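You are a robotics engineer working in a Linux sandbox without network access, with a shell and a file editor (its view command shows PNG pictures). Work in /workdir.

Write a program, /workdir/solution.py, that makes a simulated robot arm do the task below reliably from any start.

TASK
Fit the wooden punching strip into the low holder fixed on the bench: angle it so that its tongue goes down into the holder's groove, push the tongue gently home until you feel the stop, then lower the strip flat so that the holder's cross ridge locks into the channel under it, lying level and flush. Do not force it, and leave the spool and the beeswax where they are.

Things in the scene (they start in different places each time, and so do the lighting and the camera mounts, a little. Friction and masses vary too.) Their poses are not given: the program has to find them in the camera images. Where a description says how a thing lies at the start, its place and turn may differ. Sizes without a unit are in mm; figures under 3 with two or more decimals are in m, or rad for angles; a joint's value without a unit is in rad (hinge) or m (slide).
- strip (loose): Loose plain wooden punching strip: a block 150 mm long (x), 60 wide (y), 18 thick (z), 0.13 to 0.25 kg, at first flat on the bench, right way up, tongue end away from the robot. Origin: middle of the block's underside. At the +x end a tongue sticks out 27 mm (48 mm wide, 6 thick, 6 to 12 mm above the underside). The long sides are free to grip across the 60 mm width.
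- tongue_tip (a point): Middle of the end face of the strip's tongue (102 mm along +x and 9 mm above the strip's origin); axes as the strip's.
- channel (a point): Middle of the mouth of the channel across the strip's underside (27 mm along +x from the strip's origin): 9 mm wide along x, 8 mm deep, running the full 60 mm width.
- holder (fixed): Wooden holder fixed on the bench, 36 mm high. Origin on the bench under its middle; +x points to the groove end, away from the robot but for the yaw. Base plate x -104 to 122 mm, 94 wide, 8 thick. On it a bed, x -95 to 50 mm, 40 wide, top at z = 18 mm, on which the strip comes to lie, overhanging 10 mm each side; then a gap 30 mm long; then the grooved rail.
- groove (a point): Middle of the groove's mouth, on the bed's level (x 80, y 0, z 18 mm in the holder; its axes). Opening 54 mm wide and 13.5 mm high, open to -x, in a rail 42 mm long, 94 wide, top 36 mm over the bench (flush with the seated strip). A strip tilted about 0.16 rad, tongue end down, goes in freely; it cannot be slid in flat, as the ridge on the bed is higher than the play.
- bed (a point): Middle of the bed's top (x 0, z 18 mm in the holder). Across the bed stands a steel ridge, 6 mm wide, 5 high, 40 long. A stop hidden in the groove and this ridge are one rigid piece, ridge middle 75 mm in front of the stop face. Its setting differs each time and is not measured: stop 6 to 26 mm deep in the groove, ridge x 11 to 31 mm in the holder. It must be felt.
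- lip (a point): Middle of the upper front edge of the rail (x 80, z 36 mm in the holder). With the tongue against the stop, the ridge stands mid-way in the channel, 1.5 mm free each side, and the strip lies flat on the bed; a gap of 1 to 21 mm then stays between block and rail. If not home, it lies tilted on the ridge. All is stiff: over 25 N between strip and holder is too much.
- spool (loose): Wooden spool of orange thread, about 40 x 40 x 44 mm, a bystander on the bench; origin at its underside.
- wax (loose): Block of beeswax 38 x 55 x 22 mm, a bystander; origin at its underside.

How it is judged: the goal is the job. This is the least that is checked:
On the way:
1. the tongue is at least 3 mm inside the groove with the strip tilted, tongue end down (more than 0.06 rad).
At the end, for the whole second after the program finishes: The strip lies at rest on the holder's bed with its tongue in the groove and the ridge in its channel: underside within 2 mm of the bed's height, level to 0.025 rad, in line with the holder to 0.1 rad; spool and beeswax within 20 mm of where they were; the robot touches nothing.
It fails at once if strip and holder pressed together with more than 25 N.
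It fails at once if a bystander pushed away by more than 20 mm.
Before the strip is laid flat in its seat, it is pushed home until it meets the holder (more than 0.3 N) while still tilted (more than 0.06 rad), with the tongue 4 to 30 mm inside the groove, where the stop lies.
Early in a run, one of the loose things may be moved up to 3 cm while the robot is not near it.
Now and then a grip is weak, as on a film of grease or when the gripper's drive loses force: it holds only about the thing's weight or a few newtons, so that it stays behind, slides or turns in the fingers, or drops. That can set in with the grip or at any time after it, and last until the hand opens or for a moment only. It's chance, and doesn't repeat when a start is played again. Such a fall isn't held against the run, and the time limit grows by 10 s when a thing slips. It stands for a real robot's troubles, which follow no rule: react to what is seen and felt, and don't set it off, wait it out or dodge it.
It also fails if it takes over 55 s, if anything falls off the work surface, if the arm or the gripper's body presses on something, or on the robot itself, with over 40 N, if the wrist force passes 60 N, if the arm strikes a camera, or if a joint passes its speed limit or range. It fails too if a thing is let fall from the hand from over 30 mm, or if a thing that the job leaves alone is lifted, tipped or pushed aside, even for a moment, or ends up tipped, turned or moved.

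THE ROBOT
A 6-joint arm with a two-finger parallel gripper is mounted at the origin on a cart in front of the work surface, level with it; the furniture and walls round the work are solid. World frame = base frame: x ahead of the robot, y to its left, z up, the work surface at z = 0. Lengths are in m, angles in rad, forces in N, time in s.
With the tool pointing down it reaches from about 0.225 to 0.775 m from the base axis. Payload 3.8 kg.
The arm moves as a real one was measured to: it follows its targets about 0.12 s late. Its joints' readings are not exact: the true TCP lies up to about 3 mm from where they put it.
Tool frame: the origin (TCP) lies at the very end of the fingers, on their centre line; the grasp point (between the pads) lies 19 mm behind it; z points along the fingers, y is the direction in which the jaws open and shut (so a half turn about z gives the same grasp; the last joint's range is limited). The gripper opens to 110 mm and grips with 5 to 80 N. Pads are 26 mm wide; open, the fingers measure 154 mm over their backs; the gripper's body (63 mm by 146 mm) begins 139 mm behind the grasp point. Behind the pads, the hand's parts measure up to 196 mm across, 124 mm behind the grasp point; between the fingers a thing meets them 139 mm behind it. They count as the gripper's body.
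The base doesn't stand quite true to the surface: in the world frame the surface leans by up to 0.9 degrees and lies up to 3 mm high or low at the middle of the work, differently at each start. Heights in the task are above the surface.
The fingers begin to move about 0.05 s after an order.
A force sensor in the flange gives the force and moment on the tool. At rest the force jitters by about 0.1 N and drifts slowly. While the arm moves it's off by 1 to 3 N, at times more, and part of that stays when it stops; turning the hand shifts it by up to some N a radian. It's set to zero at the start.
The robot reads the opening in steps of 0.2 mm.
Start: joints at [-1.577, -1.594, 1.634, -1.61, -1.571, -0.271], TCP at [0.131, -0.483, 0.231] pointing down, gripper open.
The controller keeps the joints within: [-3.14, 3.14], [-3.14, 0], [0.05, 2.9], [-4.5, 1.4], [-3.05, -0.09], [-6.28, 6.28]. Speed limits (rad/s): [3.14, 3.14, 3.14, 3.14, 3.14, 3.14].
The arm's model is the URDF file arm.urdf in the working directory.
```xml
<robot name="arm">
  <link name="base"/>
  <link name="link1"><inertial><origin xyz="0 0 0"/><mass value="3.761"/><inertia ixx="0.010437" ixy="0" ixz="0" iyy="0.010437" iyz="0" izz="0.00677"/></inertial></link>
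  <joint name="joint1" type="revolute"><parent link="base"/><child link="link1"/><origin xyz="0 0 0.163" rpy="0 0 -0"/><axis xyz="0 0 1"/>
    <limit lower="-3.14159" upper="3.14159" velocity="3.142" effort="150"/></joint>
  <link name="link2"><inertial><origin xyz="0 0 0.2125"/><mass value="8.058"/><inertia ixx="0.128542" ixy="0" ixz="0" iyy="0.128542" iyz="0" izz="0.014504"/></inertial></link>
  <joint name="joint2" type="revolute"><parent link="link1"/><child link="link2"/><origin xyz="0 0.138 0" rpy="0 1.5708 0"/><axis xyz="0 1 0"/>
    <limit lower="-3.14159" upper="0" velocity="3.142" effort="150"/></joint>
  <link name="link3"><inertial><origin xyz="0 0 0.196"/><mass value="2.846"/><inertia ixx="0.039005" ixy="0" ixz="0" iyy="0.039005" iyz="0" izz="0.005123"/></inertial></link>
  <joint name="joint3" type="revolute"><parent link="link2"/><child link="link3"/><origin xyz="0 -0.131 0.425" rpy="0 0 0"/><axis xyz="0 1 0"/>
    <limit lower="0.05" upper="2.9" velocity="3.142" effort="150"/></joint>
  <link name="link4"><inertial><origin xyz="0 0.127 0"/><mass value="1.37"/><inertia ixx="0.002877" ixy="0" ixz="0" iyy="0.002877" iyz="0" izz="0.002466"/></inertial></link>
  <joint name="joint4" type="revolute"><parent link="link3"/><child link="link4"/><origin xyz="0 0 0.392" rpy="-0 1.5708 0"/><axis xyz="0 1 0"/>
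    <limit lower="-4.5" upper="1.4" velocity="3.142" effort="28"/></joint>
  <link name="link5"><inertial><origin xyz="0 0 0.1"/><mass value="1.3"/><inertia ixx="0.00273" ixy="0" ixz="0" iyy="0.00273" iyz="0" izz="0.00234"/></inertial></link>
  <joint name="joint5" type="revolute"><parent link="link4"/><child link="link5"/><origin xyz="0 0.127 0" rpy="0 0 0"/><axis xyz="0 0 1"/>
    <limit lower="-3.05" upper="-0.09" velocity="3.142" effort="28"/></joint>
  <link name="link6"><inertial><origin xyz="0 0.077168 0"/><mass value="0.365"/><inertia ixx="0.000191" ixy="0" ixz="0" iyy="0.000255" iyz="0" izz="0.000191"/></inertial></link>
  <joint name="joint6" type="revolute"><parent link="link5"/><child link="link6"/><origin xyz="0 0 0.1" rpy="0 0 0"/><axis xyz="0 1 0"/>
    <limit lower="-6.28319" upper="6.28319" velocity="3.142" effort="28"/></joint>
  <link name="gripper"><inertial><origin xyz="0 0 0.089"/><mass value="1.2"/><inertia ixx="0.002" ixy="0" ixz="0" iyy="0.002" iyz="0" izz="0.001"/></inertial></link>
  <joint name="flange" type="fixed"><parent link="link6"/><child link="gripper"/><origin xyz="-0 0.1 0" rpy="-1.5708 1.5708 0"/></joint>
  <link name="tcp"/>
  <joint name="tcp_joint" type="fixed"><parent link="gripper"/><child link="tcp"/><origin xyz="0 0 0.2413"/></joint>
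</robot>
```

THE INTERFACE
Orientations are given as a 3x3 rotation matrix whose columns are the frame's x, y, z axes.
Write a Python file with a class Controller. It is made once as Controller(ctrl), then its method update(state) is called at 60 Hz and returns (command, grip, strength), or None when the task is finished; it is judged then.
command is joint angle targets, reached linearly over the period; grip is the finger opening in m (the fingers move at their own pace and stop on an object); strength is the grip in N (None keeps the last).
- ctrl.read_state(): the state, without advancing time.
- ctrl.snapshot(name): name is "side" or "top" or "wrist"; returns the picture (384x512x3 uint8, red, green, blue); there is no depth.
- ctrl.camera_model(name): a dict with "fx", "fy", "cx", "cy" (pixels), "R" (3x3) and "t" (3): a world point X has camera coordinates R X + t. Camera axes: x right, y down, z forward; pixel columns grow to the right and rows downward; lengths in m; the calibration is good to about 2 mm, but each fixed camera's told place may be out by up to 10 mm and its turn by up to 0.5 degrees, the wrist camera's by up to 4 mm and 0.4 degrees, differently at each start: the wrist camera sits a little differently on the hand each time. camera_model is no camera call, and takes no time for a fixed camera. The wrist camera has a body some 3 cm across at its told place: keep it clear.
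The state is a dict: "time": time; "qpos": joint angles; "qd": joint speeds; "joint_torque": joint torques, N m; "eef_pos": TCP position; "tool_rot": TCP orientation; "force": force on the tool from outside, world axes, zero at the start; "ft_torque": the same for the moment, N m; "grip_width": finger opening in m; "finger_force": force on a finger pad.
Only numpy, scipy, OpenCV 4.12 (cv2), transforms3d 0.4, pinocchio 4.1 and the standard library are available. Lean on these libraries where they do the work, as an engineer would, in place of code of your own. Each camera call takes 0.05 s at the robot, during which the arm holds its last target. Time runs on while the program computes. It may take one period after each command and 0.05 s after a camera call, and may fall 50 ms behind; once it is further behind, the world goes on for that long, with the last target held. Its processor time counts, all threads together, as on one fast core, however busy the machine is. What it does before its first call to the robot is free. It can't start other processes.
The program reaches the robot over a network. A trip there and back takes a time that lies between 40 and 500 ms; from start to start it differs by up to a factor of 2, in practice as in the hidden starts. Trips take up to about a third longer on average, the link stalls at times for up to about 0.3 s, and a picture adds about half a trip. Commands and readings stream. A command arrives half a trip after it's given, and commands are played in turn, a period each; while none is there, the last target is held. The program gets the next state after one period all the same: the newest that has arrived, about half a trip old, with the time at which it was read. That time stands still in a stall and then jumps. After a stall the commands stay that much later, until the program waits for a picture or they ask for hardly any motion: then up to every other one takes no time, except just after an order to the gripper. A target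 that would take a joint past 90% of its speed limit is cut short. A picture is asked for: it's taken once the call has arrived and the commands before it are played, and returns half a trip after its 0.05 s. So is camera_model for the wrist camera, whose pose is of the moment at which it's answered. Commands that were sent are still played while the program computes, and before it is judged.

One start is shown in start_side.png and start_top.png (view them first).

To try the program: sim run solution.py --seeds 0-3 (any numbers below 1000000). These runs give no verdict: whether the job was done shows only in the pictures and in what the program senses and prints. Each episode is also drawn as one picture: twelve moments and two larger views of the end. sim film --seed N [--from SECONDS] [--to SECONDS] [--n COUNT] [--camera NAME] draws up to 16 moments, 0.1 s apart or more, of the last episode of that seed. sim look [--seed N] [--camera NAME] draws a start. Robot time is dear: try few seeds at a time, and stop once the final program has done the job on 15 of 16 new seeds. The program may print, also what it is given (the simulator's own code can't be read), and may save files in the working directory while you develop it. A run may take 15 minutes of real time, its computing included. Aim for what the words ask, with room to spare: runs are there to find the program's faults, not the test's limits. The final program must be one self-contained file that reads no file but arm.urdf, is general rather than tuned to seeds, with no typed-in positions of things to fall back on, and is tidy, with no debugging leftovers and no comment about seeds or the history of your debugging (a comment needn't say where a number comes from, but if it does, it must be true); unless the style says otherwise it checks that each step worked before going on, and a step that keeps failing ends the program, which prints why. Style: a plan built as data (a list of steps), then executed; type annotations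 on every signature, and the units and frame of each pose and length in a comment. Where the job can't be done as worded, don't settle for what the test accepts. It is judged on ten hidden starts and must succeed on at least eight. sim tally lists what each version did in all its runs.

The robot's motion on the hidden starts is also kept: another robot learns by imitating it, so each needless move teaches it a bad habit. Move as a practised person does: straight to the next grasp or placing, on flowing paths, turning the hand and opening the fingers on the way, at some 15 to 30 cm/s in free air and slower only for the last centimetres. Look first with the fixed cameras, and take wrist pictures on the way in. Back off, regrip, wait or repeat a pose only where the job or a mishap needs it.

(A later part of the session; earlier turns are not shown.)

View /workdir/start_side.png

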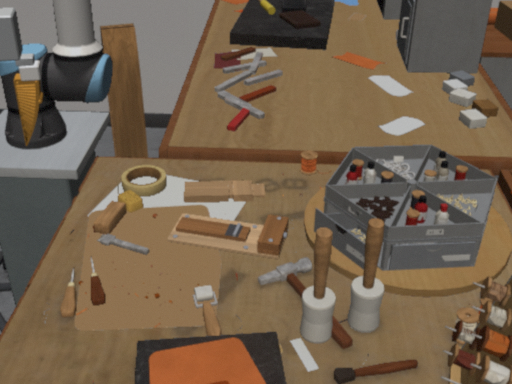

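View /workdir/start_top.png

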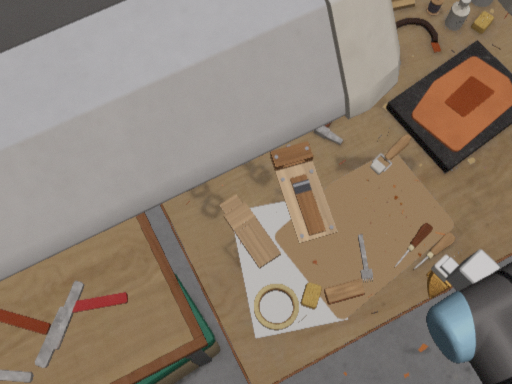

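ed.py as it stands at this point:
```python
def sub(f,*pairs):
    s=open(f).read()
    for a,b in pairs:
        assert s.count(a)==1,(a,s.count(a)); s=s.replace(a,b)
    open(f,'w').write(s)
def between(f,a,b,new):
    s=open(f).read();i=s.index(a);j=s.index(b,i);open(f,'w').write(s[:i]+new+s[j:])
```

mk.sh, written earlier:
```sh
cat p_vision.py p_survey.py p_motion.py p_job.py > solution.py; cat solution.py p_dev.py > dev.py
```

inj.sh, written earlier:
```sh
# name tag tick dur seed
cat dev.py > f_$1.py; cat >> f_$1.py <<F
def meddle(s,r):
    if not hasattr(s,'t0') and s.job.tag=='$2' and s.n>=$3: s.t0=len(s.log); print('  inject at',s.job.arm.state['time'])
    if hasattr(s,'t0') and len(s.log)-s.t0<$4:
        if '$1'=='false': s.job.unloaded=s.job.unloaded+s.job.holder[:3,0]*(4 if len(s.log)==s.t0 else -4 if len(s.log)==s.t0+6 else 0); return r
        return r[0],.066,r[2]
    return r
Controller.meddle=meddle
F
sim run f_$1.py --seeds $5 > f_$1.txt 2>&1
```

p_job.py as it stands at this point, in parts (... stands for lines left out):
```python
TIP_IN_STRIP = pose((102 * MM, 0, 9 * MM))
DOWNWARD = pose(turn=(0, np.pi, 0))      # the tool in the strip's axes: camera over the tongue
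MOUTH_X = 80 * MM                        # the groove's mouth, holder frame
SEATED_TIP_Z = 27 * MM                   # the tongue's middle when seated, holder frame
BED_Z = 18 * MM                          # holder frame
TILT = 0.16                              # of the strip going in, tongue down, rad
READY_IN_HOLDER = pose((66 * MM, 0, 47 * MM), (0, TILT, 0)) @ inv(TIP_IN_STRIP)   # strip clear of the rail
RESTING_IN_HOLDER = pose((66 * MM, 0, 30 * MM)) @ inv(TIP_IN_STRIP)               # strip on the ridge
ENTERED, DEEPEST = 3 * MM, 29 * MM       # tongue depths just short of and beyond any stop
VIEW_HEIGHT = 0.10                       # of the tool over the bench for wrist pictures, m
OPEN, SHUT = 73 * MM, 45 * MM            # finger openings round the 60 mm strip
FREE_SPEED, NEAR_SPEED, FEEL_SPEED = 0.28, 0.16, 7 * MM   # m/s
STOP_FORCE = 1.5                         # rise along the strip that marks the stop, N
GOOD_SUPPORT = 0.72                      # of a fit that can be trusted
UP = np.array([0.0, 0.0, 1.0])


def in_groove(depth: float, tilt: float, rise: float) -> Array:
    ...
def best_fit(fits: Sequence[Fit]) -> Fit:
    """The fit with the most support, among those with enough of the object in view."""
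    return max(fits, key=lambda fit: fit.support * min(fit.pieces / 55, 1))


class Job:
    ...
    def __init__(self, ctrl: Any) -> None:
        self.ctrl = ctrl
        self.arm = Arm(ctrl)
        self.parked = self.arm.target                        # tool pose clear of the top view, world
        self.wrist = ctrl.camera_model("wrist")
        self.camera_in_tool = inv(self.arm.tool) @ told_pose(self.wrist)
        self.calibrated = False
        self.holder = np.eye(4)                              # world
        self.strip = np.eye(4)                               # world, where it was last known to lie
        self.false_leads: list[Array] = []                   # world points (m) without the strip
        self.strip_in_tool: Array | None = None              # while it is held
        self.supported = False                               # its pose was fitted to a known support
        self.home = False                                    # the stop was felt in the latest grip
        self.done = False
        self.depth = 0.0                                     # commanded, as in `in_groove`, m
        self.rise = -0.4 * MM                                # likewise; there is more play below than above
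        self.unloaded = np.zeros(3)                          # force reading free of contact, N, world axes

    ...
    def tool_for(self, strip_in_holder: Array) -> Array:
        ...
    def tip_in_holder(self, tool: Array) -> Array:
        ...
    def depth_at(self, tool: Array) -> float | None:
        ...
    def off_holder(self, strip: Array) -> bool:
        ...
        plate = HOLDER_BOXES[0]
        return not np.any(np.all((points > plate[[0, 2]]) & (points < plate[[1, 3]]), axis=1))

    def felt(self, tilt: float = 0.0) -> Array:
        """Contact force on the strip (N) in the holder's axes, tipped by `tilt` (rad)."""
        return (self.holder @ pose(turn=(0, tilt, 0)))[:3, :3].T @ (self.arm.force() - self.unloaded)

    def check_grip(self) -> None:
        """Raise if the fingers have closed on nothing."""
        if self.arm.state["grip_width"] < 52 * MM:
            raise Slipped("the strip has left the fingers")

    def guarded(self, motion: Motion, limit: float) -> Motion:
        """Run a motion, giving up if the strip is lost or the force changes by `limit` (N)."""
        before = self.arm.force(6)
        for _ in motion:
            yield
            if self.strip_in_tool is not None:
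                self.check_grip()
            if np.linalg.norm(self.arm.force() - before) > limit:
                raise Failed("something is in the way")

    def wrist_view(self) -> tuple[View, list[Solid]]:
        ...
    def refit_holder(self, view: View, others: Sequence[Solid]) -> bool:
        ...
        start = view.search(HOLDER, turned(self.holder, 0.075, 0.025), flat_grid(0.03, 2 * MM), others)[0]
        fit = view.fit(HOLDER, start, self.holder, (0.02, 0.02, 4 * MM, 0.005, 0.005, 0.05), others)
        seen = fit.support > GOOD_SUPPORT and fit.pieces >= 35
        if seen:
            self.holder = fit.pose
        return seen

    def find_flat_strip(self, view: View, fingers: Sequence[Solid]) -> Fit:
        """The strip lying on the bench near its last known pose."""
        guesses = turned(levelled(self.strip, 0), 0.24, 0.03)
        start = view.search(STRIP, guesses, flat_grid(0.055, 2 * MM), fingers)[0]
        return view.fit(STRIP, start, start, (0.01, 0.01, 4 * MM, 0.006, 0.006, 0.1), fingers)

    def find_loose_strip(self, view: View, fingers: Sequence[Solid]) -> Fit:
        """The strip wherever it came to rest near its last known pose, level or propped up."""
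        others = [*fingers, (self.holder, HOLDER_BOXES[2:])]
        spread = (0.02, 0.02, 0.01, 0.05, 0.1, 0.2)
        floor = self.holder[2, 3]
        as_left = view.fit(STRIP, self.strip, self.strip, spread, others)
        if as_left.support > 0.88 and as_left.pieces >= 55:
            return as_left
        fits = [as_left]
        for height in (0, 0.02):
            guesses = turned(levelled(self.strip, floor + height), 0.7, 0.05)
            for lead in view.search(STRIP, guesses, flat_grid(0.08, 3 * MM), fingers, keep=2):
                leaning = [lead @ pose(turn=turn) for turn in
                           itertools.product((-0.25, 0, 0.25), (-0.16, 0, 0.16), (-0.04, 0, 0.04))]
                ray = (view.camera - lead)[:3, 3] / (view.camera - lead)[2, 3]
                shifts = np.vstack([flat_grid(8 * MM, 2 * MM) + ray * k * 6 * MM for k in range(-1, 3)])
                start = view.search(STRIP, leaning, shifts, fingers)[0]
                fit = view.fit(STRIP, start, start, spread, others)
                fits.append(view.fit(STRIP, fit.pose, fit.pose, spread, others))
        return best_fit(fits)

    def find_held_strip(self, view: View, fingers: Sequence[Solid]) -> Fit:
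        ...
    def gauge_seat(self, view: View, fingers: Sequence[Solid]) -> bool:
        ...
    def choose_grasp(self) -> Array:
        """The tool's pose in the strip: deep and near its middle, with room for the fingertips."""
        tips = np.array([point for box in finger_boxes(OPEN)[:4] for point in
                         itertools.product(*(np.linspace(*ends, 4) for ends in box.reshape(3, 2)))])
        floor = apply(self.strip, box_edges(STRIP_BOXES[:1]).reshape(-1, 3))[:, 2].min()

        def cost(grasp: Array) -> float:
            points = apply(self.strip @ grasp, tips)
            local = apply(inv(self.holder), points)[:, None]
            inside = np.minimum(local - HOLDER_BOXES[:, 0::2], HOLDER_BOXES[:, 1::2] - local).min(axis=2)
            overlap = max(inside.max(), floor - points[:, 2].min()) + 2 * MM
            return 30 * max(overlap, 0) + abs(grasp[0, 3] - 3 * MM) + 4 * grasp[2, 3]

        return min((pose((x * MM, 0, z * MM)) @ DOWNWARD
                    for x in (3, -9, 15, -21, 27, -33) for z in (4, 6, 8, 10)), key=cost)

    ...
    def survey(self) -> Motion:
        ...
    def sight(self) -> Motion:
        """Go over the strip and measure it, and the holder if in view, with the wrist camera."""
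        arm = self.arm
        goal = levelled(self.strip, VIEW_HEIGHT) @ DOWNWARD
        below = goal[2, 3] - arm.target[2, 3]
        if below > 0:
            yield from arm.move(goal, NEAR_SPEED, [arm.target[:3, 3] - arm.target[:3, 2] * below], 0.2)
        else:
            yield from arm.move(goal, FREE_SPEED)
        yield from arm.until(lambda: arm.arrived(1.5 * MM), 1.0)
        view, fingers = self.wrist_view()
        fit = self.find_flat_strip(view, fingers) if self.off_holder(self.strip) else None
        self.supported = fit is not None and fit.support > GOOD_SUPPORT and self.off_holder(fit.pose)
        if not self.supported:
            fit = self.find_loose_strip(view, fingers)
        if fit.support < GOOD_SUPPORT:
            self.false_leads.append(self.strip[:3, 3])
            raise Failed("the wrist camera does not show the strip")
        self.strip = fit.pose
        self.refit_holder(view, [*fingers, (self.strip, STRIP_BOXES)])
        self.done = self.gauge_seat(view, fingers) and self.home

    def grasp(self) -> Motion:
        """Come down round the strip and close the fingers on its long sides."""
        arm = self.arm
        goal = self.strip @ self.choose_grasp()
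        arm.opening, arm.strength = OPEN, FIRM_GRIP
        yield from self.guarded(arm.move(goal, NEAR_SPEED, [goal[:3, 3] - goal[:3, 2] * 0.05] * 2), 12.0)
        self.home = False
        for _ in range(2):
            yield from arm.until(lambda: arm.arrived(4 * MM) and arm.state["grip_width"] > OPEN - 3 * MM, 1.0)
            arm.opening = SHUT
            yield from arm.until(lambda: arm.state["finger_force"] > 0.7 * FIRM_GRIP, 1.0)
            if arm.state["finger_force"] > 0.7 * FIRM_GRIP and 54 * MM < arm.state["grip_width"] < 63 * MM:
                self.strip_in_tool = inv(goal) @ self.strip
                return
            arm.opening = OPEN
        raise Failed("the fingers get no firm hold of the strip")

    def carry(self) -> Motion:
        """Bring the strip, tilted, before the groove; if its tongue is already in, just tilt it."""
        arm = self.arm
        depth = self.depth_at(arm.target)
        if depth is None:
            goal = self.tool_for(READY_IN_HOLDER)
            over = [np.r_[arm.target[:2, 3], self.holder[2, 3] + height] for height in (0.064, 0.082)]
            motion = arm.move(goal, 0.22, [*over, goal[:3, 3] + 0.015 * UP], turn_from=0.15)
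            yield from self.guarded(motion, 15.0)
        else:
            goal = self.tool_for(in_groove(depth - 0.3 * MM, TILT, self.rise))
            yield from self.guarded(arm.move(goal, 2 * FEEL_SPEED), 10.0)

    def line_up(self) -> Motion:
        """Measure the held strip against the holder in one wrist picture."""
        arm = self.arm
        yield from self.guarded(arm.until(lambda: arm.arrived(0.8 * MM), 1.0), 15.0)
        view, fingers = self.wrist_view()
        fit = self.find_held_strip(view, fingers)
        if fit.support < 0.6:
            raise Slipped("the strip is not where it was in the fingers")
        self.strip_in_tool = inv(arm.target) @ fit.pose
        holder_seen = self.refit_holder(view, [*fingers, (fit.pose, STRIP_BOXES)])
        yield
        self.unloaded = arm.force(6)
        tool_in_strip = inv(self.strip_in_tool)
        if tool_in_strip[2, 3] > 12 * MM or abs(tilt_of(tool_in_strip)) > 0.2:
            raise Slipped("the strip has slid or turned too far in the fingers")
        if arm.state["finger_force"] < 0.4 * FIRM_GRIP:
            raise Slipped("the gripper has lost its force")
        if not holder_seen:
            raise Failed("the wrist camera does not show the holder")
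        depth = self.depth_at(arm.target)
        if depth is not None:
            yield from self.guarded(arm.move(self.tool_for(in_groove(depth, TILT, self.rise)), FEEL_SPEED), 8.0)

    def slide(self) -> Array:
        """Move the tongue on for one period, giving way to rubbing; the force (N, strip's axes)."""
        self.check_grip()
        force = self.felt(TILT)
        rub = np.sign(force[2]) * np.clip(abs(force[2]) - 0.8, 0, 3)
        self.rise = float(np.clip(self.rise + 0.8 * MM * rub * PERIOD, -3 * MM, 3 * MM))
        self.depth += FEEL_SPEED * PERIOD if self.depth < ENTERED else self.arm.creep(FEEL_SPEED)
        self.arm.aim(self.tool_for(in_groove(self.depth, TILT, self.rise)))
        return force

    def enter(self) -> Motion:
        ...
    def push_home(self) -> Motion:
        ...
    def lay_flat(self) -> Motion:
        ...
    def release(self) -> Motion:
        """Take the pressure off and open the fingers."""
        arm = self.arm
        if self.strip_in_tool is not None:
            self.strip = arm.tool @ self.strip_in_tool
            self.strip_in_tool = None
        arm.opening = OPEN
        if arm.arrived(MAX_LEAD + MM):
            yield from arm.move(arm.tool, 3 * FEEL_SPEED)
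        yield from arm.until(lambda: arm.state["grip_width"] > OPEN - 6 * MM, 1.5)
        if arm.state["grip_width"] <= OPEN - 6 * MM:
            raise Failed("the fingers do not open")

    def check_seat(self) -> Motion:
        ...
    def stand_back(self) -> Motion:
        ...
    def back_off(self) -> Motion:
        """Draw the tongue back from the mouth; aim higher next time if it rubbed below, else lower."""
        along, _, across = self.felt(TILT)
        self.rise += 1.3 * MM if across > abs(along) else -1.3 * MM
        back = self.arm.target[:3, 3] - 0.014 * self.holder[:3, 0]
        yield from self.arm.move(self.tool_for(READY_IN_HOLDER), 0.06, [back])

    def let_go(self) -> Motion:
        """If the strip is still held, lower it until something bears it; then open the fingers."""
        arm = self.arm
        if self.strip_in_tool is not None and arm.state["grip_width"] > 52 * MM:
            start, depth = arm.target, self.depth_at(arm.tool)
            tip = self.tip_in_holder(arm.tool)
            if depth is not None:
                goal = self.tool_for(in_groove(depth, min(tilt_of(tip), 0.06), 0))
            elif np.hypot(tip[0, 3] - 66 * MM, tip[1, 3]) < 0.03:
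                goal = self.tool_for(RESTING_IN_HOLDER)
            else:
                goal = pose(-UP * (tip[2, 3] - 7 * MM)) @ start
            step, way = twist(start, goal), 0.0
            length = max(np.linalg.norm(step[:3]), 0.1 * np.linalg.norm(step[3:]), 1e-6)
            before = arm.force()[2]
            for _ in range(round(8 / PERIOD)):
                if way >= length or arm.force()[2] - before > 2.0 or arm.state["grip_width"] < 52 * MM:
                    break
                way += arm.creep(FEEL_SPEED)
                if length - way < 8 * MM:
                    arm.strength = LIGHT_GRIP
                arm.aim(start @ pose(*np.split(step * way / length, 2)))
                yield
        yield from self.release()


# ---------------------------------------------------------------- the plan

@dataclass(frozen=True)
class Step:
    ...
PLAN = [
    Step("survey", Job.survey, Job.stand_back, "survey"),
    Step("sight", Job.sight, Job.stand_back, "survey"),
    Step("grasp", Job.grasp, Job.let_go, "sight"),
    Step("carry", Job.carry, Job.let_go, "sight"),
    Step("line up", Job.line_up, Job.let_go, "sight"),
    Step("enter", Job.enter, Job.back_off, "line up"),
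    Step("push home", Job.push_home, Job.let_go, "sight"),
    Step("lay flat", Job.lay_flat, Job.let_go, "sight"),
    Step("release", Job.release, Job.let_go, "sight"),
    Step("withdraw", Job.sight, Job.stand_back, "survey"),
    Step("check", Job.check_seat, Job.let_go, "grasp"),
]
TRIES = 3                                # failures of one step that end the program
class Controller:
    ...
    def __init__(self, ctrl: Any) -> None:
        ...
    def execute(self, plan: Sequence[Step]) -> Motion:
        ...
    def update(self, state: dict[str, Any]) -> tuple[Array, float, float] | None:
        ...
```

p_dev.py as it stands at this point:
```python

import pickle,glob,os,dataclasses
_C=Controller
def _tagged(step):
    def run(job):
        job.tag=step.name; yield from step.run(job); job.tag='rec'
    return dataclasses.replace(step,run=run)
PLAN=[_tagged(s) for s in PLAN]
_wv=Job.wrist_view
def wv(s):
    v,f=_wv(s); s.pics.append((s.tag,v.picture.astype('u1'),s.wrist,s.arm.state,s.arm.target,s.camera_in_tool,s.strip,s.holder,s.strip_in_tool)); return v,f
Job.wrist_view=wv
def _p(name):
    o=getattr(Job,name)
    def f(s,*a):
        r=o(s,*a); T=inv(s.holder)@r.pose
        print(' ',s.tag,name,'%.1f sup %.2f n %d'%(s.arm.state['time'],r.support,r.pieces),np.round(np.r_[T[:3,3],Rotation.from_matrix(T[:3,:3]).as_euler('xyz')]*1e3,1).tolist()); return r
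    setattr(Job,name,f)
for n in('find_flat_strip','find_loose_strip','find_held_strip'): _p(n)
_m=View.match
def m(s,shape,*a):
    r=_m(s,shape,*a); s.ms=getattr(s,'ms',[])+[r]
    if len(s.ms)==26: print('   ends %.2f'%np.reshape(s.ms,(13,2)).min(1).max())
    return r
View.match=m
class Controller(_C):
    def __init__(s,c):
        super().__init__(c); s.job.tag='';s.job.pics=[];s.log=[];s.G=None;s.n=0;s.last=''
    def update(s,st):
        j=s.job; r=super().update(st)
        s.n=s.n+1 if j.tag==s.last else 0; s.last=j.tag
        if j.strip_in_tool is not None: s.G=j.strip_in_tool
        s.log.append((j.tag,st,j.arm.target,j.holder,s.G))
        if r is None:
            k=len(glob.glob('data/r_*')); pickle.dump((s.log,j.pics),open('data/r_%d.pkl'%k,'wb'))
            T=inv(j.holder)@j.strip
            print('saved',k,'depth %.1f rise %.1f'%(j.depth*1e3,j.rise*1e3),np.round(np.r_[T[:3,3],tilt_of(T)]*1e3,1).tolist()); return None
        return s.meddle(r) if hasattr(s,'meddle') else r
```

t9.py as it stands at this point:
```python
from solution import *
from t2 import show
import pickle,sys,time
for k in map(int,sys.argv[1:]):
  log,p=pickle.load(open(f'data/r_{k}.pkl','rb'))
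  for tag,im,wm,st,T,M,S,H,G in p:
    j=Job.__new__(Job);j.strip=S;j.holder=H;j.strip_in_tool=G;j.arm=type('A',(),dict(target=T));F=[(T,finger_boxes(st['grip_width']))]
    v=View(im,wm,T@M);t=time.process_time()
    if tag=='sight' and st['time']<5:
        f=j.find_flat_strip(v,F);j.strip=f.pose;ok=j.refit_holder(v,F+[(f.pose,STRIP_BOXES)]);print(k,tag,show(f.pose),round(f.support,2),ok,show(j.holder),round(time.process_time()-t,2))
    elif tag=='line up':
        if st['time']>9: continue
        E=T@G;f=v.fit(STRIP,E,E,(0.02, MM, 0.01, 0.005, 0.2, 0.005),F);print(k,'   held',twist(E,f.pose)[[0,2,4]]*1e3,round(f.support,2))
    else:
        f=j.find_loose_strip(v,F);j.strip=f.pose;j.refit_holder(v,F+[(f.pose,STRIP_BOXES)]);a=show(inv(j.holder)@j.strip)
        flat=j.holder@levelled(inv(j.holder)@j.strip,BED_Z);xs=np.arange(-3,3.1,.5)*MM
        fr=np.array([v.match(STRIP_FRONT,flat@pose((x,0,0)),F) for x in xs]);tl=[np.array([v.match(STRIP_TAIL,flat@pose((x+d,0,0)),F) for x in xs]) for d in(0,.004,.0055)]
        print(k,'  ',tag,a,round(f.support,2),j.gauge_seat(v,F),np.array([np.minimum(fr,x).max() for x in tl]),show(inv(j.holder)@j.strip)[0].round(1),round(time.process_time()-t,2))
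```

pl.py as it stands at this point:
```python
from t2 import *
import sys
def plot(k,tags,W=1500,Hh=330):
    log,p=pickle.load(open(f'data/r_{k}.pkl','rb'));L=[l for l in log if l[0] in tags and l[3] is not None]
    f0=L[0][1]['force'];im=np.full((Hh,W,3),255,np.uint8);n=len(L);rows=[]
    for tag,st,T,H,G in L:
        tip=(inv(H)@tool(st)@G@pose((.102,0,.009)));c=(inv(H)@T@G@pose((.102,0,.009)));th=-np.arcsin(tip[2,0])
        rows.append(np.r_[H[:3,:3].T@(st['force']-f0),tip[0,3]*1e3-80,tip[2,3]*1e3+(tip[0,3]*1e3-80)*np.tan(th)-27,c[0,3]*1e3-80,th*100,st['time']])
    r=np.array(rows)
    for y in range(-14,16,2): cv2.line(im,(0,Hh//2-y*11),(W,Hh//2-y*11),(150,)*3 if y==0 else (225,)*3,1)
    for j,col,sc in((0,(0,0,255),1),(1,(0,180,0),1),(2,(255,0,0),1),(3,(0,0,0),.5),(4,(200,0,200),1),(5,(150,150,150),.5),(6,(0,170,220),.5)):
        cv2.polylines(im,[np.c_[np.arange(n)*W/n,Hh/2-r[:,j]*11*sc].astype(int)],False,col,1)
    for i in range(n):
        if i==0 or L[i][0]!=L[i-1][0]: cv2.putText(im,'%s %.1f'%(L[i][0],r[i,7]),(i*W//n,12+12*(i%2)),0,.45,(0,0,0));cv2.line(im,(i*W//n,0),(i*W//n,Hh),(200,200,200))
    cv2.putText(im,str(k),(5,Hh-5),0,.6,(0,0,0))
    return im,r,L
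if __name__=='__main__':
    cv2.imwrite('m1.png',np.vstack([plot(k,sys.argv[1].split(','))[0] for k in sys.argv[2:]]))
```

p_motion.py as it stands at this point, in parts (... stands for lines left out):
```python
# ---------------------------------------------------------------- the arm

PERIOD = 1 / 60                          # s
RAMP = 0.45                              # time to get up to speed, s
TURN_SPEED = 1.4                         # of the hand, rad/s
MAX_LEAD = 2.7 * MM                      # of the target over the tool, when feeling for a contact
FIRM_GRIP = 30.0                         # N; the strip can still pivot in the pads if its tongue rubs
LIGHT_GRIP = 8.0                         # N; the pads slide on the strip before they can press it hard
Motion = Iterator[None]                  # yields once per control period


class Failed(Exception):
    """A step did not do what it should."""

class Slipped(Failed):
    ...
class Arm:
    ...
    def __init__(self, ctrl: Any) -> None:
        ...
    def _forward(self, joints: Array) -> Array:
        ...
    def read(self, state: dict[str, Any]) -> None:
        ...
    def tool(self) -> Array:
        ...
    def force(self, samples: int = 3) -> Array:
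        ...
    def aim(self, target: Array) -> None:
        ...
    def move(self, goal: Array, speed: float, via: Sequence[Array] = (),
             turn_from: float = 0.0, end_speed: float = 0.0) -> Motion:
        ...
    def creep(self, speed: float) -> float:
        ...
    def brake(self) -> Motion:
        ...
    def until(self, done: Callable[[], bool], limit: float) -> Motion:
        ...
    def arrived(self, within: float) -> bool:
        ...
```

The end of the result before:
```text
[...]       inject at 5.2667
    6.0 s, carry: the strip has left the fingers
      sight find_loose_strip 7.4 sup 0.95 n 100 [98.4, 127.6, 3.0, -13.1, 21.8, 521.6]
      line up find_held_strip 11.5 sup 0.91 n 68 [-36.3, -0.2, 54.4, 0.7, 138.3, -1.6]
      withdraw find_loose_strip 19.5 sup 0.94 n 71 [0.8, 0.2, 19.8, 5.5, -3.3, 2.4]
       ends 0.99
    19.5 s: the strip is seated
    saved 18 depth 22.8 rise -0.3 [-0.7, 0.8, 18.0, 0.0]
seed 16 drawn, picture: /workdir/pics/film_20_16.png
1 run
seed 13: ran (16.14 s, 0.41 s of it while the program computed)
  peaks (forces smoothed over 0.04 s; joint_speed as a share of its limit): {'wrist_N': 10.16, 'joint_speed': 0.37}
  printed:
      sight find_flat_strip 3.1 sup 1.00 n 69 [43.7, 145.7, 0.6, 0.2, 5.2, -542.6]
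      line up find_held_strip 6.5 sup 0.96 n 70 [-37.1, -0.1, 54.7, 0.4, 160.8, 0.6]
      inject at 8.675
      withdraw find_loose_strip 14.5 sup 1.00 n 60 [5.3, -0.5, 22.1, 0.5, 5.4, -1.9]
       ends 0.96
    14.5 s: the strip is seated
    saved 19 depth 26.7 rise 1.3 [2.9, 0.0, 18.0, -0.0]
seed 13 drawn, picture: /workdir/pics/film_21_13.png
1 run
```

```bash
cd /workdir; python3 - <<'E'
from ed import *
between('p_job.py',"        fit = self.find_flat_strip(view, fingers) if","        self.refit_holder(view, [*fingers, (self.strip","""        self.supported = self.place_on_bench(view, fingers)
        if not self.supported:
            fit = self.find_loose_strip(view, fingers)
            if fit.support < GOOD_SUPPORT:
                self.false_leads.append(self.strip[:3, 3])
                raise Failed("the wrist camera does not show the strip")
            self.strip = fit.pose
            self.supported = self.place_on_bench(view, fingers)
""")
between('p_job.py',"    def find_flat_strip","    def find_loose_strip",'''    def place_on_bench(self, view: View, fingers: Sequence[Solid]) -> bool:
        """Update the strip's pose if it is seen flat on the bench near its last known pose."""
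        if not self.off_holder(self.strip):
            return False
        guesses = turned(levelled(self.strip, 0), 0.24, 0.03)
        start = view.search(STRIP, guesses, flat_grid(0.055, 2 * MM), fingers)[0]
        fit = view.fit(STRIP, start, start, (0.01, 0.01, 4 * MM, 0.006, 0.006, 0.1), fingers)
        seen = fit.support > GOOD_SUPPORT and self.off_holder(fit.pose)
        if seen:
            self.strip = fit.pose
        return seen

''')
sub('p_job.py',("0.7 * FIRM_GRIP, 1.0)","0.7 * FIRM_GRIP, 0.7)"),
("yield from self.guarded(motion, 15.0)","yield from self.guarded(motion, 20.0)"),
("1.0), 15.0)","1.0), 20.0)"),
("""        self.check_grip()
        force = self.felt(TILT)
""","""        state = self.arm.state
        if abs(state["grip_width"] - self.held_width) > 0.6 * MM or state["finger_force"] < 0.5 * FIRM_GRIP:
            raise Slipped("the strip has shifted in the fingers")
        force = self.felt(TILT)
"""),
("""        view, fingers = self.wrist_view()
        fit = self.find_held_strip""","""        self.held_width = arm.state["grip_width"]
        view, fingers = self.wrist_view()
        fit = self.find_held_strip"""),
("        self.home = False                                    #","        self.held_width = 0.0                                # m; shrinks as it slides to the soft fingertips\n        self.home = False                                    #"))
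sub('p_dev.py',("'find_flat_strip',",""))
E
sh mk.sh; sed -i "s/        return r\[0\],.066/        if '\$1'=='high': s.job.rise=.0035; return r\n        return r[0],.066/" inj.sh
sh inj.sh dropB carry 50 14 17; sh inj.sh dropC carry 44 14 18; sh inj.sh high "line up" 0 1 19; sh inj.sh dropP "push home" 5 14 21;  cat f_dropB.txt f_dropC.txt f_high.txt f_dropP.txt
```

```text
seed 17: ran (20.22 s, 0.78 s of it while the program computed)
  peaks (forces smoothed over 0.04 s; joint_speed as a share of its limit): {'wrist_N': 10.41, 'joint_speed': 0.32}
  printed:
      inject at 5.825
    6.3 s, carry: the strip has left the fingers
      sight find_loose_strip 7.9 sup 1.00 n 62 [-33.9, -134.9, 1.3, -209.7, -9.0, 129.1]
      line up find_held_strip 11.6 sup 0.79 n 70 [-37.3, 0.1, 54.8, 1.1, 160.7, 5.0]
      withdraw find_loose_strip 18.4 sup 0.99 n 75 [-15.9, -0.1, 18.3, 15.6, -18.0, -0.5]
       ends 1.00
    18.4 s: the strip is seated
    saved 20 depth 5.8 rise -0.4 [-16.4, 0.4, 18.0, -0.0]
seed 17 drawn, picture: /workdir/pics/film_22_17.png
1 run
seed 18: ran (19.33 s, 1.06 s of it while the program computed)
  peaks (forces smoothed over 0.04 s; joint_speed as a share of its limit): {'wrist_N': 7.92, 'joint_speed': 0.22}
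  printed:
      inject at 5.65
    6.1 s, carry: the strip has left the fingers
      sight find_loose_strip 7.4 sup 0.99 n 69 [-38.7, 111.8, 0.3, 61.7, 40.6, 120.8]
      line up find_held_strip 11.0 sup 0.84 n 69 [-35.9, 0.0, 54.4, 0.3, 158.7, 0.3]
      withdraw find_loose_strip 17.7 sup 0.99 n 75 [-12.6, 0.3, 20.3, 14.4, -9.1, -3.1]
       ends 1.00
    17.7 s: the strip is seated
    saved 21 depth 8.2 rise -0.4 [-12.5, 0.4, 18.0, 0.0]
seed 18 drawn, picture: /workdir/pics/film_23_18.png
1 run
seed 19: ran (21.34 s, 0.9 s of it while the program computed)
  peaks (forces smoothed over 0.04 s; joint_speed as a share of its limit): {'wrist_N': 12.33, 'joint_speed': 0.19}
  printed:
    5.5 s, carry: the strip has left the fingers
      inject at 10.275
      line up find_held_strip 10.5 sup 0.83 n 69 [-36.9, 0.3, 54.7, 0.2, 159.5, -0.8]
    11.7 s, enter: the tongue catches at the groove's mouth
      line up find_held_strip 12.8 sup 0.81 n 69 [-36.1, -0.1, 54.5, 0.1, 159.3, -1.0]
    14.3 s, enter: the tongue catches at the groove's mouth
      line up find_held_strip 15.3 sup 0.84 n 69 [-36.1, -0.0, 54.4, 0.2, 159.2, -0.0]
    16.9 s, enter: the tongue catches at the groove's mouth
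    giving up: 'enter' failed 3 times
    saved 22 depth 0.4 rise 0.4 [-34.9, 0.1, 21.9, 13.3]
seed 19 drawn, picture: /workdir/pics/film_24_19.png
1 run
seed 21: ran (20.37 s, 0.74 s of it while the program computed)
  peaks (forces smoothed over 0.04 s; joint_speed as a share of its limit): {'wrist_N': 9.78, 'joint_speed': 0.26}
  printed:
      line up find_held_strip 6.1 sup 0.93 n 69 [-36.8, 0.0, 54.8, 0.2, 160.5, -0.4]
      inject at 8.375
    8.6 s, push home: the strip has shifted in the fingers
      sight find_loose_strip 10.1 sup 0.99 n 70 [-14.4, -0.2, 27.9, -7.5, 68.3, 3.4]
       ends 0.03
      line up find_held_strip 12.6 sup 0.98 n 60 [-15.0, -0.1, 33.0, -0.1, 161.1, -0.1]
      withdraw find_loose_strip 18.7 sup 1.00 n 71 [-2.6, 0.3, 19.4, 0.9, -19.8, -3.0]
       ends 1.00
    18.7 s: the strip is seated
    saved 23 depth 20.0 rise -0.4 [-2.2, 0.5, 18.0, 0.0]
seed 21 drawn, picture: /workdir/pics/film_25_21.png
1 run
```

```bash
cd /workdir; python3 - <<'E'
from ed import *
sub('p_job.py',("self.rise += 1.3 * MM if across > abs(along) else -1.3 * MM","self.rise += 1.3 * MM if across > abs(along) else -2 * MM"),
('''    """The fit with the most support, among those with enough of the object in view."""
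    return max(fits, key=lambda fit: fit.support * min(fit.pieces / 55, 1))''','''    """The fit that explains the picture best: well supported, and by many edges."""
    return max(fits, key=lambda fit: fit.support * np.sqrt(fit.pieces))'''),
("""[:, 2].min()

        def cost""","""[:, 2].min()
        if not self.supported:
            floor = max(floor, self.holder[2, 3] + MM)

        def cost"""))
between('t9.py',"    if tag=='sight' and","    elif tag=='line up'","    if tag=='sight' and st['time']<5: continue\n")
sub('t9.py',("        f=j.find_loose_strip(v,F);j.strip=f.pose;","        f=j.find_loose_strip(v,F);j.strip=f.pose;print('n',f.pieces,end=' ');"))
E
sh mk.sh; python3 t9.py 17 18 20 21 22| grep -v held; python3 pl.py "enter,push home,lay flat,release,rec" 22 23 17
python3 - <<'E'
import pickle,numpy as np,cv2
np.set_printoptions(precision=2,suppress=True)
log,p=pickle.load(open('data/r_22.pkl','rb'))
for l in log[215:300:4]:print(l[0],l[1]['time'],l[1]['eef_pos']*1e3,l[1]['force'],l[1]['grip_width'],round(l[1]['finger_force'],1))
cv2.imwrite('m2.png',np.hstack([pickle.load(open(f'data/r_{k}.pkl','rb'))[1][1][1] for k in(17,20,21)])[...,::-1])
E
```

View /workdir/m1.png

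View /workdir/m2.png

```text
n 85 17    sight [-40.12  -9.43  21.83  30.96 -67.33 -20.82] 0.92 False [1.   0.35 0.12] -40.1 2.07
n 73 17    withdraw [-7.51 -0.1  25.46 15.52 33.49  1.31] 0.92 True [0.95 0.03 0.03] -7.5 0.41
n 100 18    sight [ 95.58 126.78   7.18 -16.98   8.05 518.3 ] 0.95 False [0.32 0.59 0.73] 95.6 2.32
n 71 18    withdraw [ 0.33  0.83 19.74  5.08  3.69  2.43] 0.94 True [0.99 0.03 0.02] -0.7 0.42
n 62 20    sight [ -46.07 -132.36   -0.82 -206.69   -7.57  137.01] 1.0 False [0. 0. 0.] -46.1 1.34
n 75 20    withdraw [-16.44   0.42  17.26  14.35 -14.41   0.23] 0.99 True [1.   0.31 0.25] -16.4 0.24
n 69 21    sight [-36.28 110.34  -2.64  62.34  44.21 114.63] 0.99 False [0.08 0.06 0.06] -36.3 2.05
n 75 21    withdraw [-12.47   0.41  20.02  14.15  -5.31  -5.26] 0.99 True [1.   0.2  0.01] -12.5 0.3
n 112 22    sight [ 20.57 238.52   3.13   3.4    1.74 223.06] 0.95 False [0.01 0.23 0.83] 20.6 1.68
grasp 4.475 [ 561.59 -152.65   27.36] [-1.4   1.82 -0.36] 0.07304000000000001 0.0
grasp 4.5417 [ 561.57 -152.72   18.46] [-1.63  0.78  0.05] 0.07304000000000001 0.0
grasp 4.6083 [ 561.47 -152.74   11.39] [-1.32  0.9  -0.79] 0.07304000000000001 0.0
grasp 4.675 [ 561.4  -152.68    6.46] [-1.67 -0.06 -1.  ] 0.07304000000000001 0.0
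grasp 4.7417 [ 561.44 -152.74    3.61] [-1.63 -0.15  0.26] 0.07304000000000001 0.0
grasp 4.8083 [ 561.46 -152.72    2.33] [-1.76 -0.2  -0.44] 0.07304000000000001 0.0
grasp 4.875 [ 561.51 -152.76    1.94] [-1.92 -0.21 -0.04] 0.07150000000000001 0.1
carry 4.9417 [ 561.59 -152.76    1.84] [-2.02 -0.21  1.49] 0.05786 30.1
carry 5.0083 [ 561.57 -152.76    1.81] [-2.42 -0.3   1.62] 0.05786 30.1
carry 5.075 [ 561.55 -152.74    1.78] [-2.33 -0.    1.54] 0.05786 30.1
carry 5.1417 [ 561.58 -152.77    1.83] [-1.72 -0.23  0.46] 0.058960000000000005 10.3
carry 5.2083 [ 561.54 -152.71    2.1 ] [-1.62 -0.62 -1.05] 0.0594 6.8
carry 5.275 [ 561.39 -152.73    3.51] [-1.69 -0.64 -1.03] 0.05918 6.6
carry 5.3417 [ 561.32 -152.75    7.13] [-1.73 -0.54 -1.41] 0.05918 6.6
carry 5.4083 [ 561.17 -152.92   13.46] [-0.25  0.03 -1.54] 0.058300000000000005 6.6
carry 5.475 [ 560.59 -154.21   22.64] [-0.46  0.7  -0.78] 0.051480000000000005 0.0
carry 5.5417 [ 558.85 -158.55   33.48] [-2.37  2.5  -0.94] 0.04664 0.0
carry 5.6083 [ 555.26 -166.5    43.22] [-2.38  0.87 -0.85] 0.04532 0.0
carry 5.675 [ 550.46 -176.74   50.44] [-2.13 -0.89  0.55] 0.0451 0.0
carry 5.7417 [ 546.33 -185.19   54.83] [-2.01 -2.68 -0.37] 0.0451 0.0
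carry 5.8083 [ 544.21 -189.25   56.77] [-2.78 -1.3   0.52] 0.05412 0.0
sight 5.875 [ 543.37 -190.58   57.36] [-2.04 -0.11 -0.02] 0.0682 0.0
```

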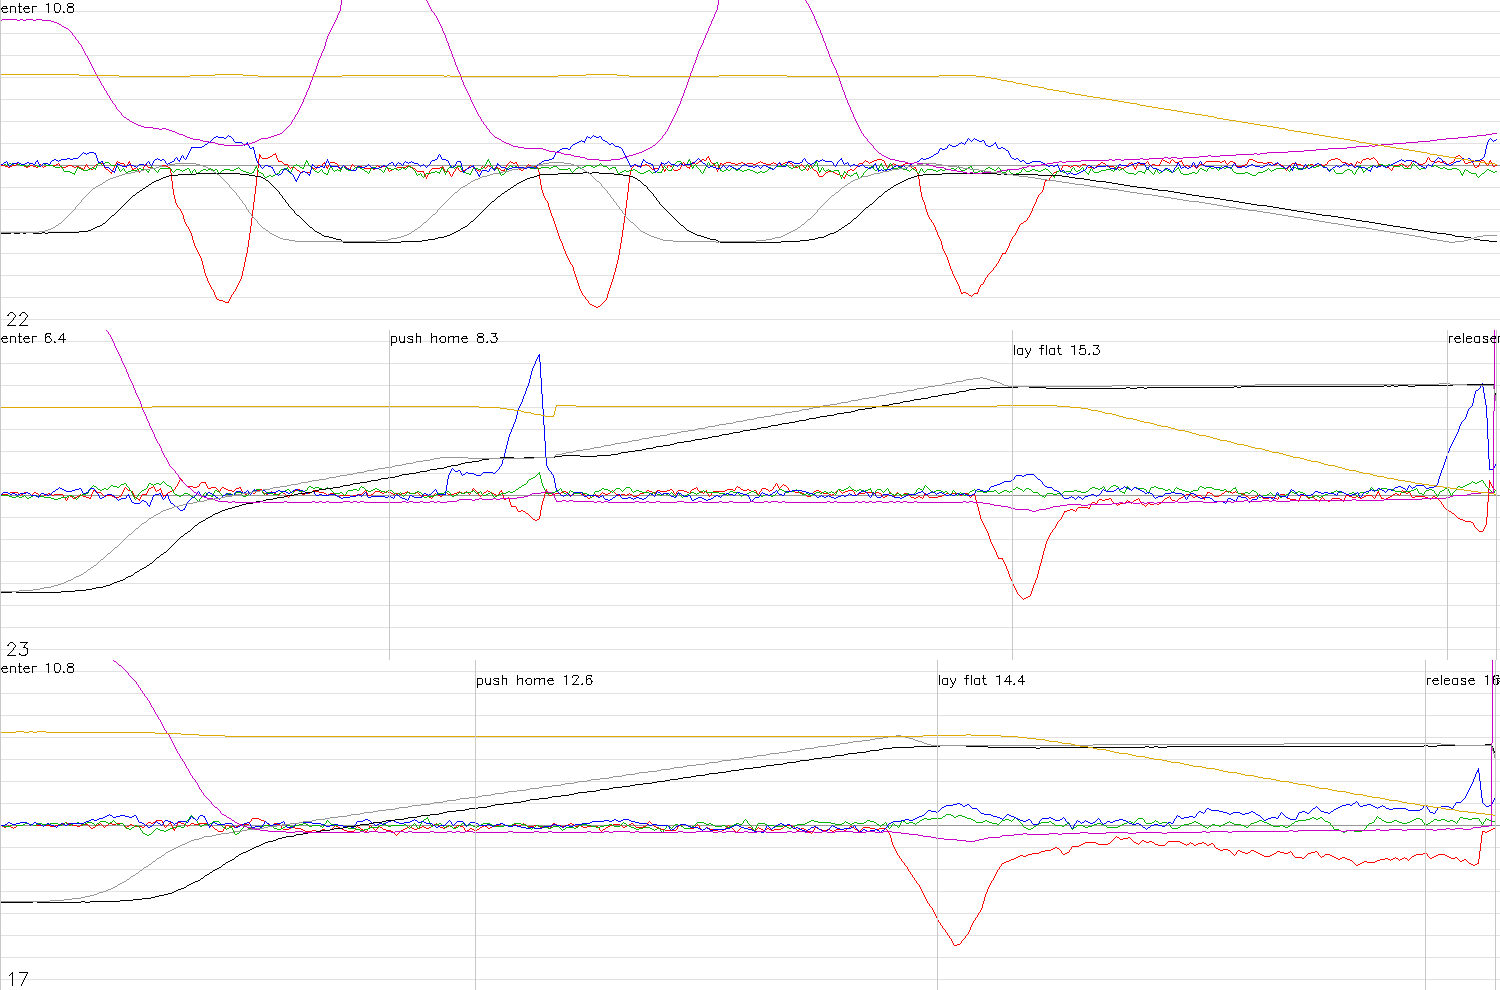

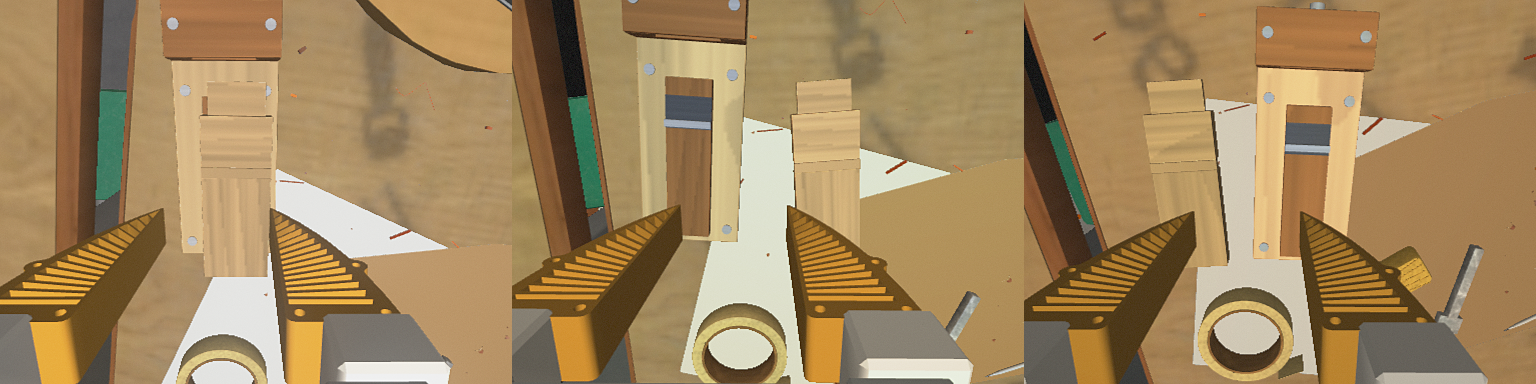

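```bash
cd /workdir; python3 - <<'E'
from ed import *
sub('p_motion.py',("LIGHT_GRIP = 8.0 ","LIGHT_GRIP = 5.0 "))
sub('p_job.py',("self.rise = -0.4 * MM ","self.rise = -1.0 * MM "),
("else 4.0)","else 3.5)"),("tool_in_strip[2, 3] > 12 * MM","tool_in_strip[2, 3] > 13 * MM"),
('''        """Raise if the fingers have closed on nothing."""
        if self.arm.state["grip_width"] < 52 * MM:
            raise Slipped("the strip has left the fingers")
''','''        """Note where the strip is while the pads press on it; raise once they close on nothing."""
        if self.arm.state["grip_width"] < EMPTY:
            raise Slipped("the strip has left the fingers")
        if self.arm.state["finger_force"] > 1.0:
            self.strip = self.arm.tool @ self.strip_in_tool
'''),
("""        if self.strip_in_tool is not None:
            self.strip = arm.tool @ self.strip_in_tool
            self.strip_in_tool = None
""","""        if self.holding():
            self.strip = arm.tool @ self.strip_in_tool
        self.strip_in_tool = None
"""),
("    def check_grip(self)",'''    def holding(self) -> bool:
        """Whether the strip is between the closed fingers."""
        return self.strip_in_tool is not None and self.arm.state["grip_width"] >= EMPTY

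    def check_grip(self)'''),
("FREE_SPEED, NEAR","EMPTY = 52 * MM                          # an opening too narrow to have the strip in it\nFREE_SPEED, NEAR"))
between('p_job.py',"    def let_go(self)","        yield from self.release()",'''    def let_go(self) -> Motion:
        """If the strip is still held, lower it until something bears it; then open the fingers."""
        arm = self.arm
        if self.holding():
            start, depth = arm.target, self.depth_at(arm.tool)
            tip = self.tip_in_holder(arm.tool)
            if depth is not None:
                goal = self.tool_for(in_groove(depth, min(tilt_of(tip), 0.06), 0))
            else:
                self.unloaded = arm.force(6)
                over_bed = np.linalg.norm((tip - RESTING_IN_HOLDER @ TIP_IN_STRIP)[:2, 3]) < 0.03
                lowest = apply(tip @ inv(TIP_IN_STRIP), STRIP.middles)[:, 2].min()
                goal = self.tool_for(RESTING_IN_HOLDER) if over_bed else pose(-UP * lowest) @ start
            step, way = twist(start, goal), 0.0
            length = max(np.linalg.norm(step[:3]), 0.1 * np.linalg.norm(step[3:]))
            for _ in range(round(9 / PERIOD)):
                if way >= length or self.felt()[2] > 1.2 or not self.holding():
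                    break
                if length - way < 12 * MM:
                    arm.strength = LIGHT_GRIP
                way += arm.creep(FEEL_SPEED)
                arm.aim(start @ pose(*np.split(step * way / length, 2)))
                yield
''')
E
sh mk.sh; sh inj.sh false "push home" 8 10 10; sh inj.sh dropB carry 54 14 22; cat f_false.txt f_dropB.txt; sim run dev.py --seeds 19-20;  python3 pl.py "enter,push home,lay flat,release,rec" 24 25 26 27
```

View /workdir/m1.png

```text
seed 10: ran (24.81 s, 0.88 s of it while the program computed)
  peaks (forces smoothed over 0.04 s; joint_speed as a share of its limit): {'wrist_N': 11.45, 'joint_speed': 0.43}
  printed:
      line up find_held_strip 7.0 sup 0.80 n 69 [-36.1, -0.1, 54.6, -0.4, 160.7, -3.9]
      inject at 9.4083
    10.8 s, lay flat: the strip comes to rest tilted
      sight find_loose_strip 12.2 sup 0.91 n 75 [-17.1, 0.3, 29.3, 18.9, 26.7, 4.5]
      line up find_held_strip 14.7 sup 0.99 n 70 [-37.2, -0.3, 53.8, -1.6, 204.0, -3.1]
      withdraw find_loose_strip 23.1 sup 1.00 n 60 [5.0, 0.5, 21.2, 0.1, 9.3, 2.2]
       ends 0.98
    23.1 s: the strip is seated
    saved 24 depth 24.9 rise -0.0 [2.3, 0.9, 18.0, 0.0]
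seed 10 drawn, picture: /workdir/pics/film_26_10.png
1 run
seed 22: ran (19.52 s, 0.88 s of it while the program computed)
  peaks (forces smoothed over 0.04 s; joint_speed as a share of its limit): {'wrist_N': 8.59, 'joint_speed': 0.33}
  printed:
      inject at 5.2083
    5.7 s, line up: the strip has left the fingers
      sight find_loose_strip 6.9 sup 0.98 n 122 [-31.5, 74.0, 4.3, -115.8, 38.0, 55.4]
      line up find_held_strip 10.1 sup 0.97 n 70 [-36.0, -0.1, 56.2, -3.7, 124.9, -7.1]
      withdraw find_loose_strip 17.9 sup 1.00 n 71 [0.3, -0.1, 20.5, 0.7, 7.7, 14.0]
       ends 0.97
    17.9 s: the strip is seated
    saved 25 depth 22.0 rise -0.8 [-1.5, 0.4, 18.0, 0.0]
seed 22 drawn, picture: /workdir/pics/film_27_22.png
1 run
seed 19: ran (17.38 s, 0.42 s of it while the program computed)
  peaks (forces smoothed over 0.04 s; joint_speed as a share of its limit): {'wrist_N': 9.06, 'joint_speed': 0.19}
  printed:
      line up find_held_strip 6.8 sup 0.70 n 69 [-37.3, -0.1, 54.8, 0.3, 160.3, -4.1]
      withdraw find_loose_strip 15.8 sup 1.00 n 69 [2.9, 0.5, 20.3, 19.6, -32.2, -4.5]
       ends 0.96
    15.8 s: the strip is seated
    saved 27 depth 23.3 rise -1.0 [1.2, 0.8, 18.0, 0.0]
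seed 20: ran (16.52 s, 0.92 s of it while the program computed)
  peaks (forces smoothed over 0.04 s; joint_speed as a share of its limit): {'wrist_N': 9.08, 'joint_speed': 0.28}
  printed:
      line up find_held_strip 6.1 sup 0.88 n 68 [-35.5, -0.1, 54.4, 1.1, 160.6, 4.9]
      withdraw find_loose_strip 14.8 sup 0.97 n 69 [2.4, 0.9, 19.3, -6.2, 16.5, -4.3]
       ends 0.93
    14.8 s: the strip is seated
    saved 26 depth 24.6 rise -1.0 [1.6, 1.6, 18.0, 0.0]
seed 19 drawn, picture: /workdir/pics/film_29_19.png
seed 20 drawn, picture: /workdir/pics/film_29_20.png
2 run
```

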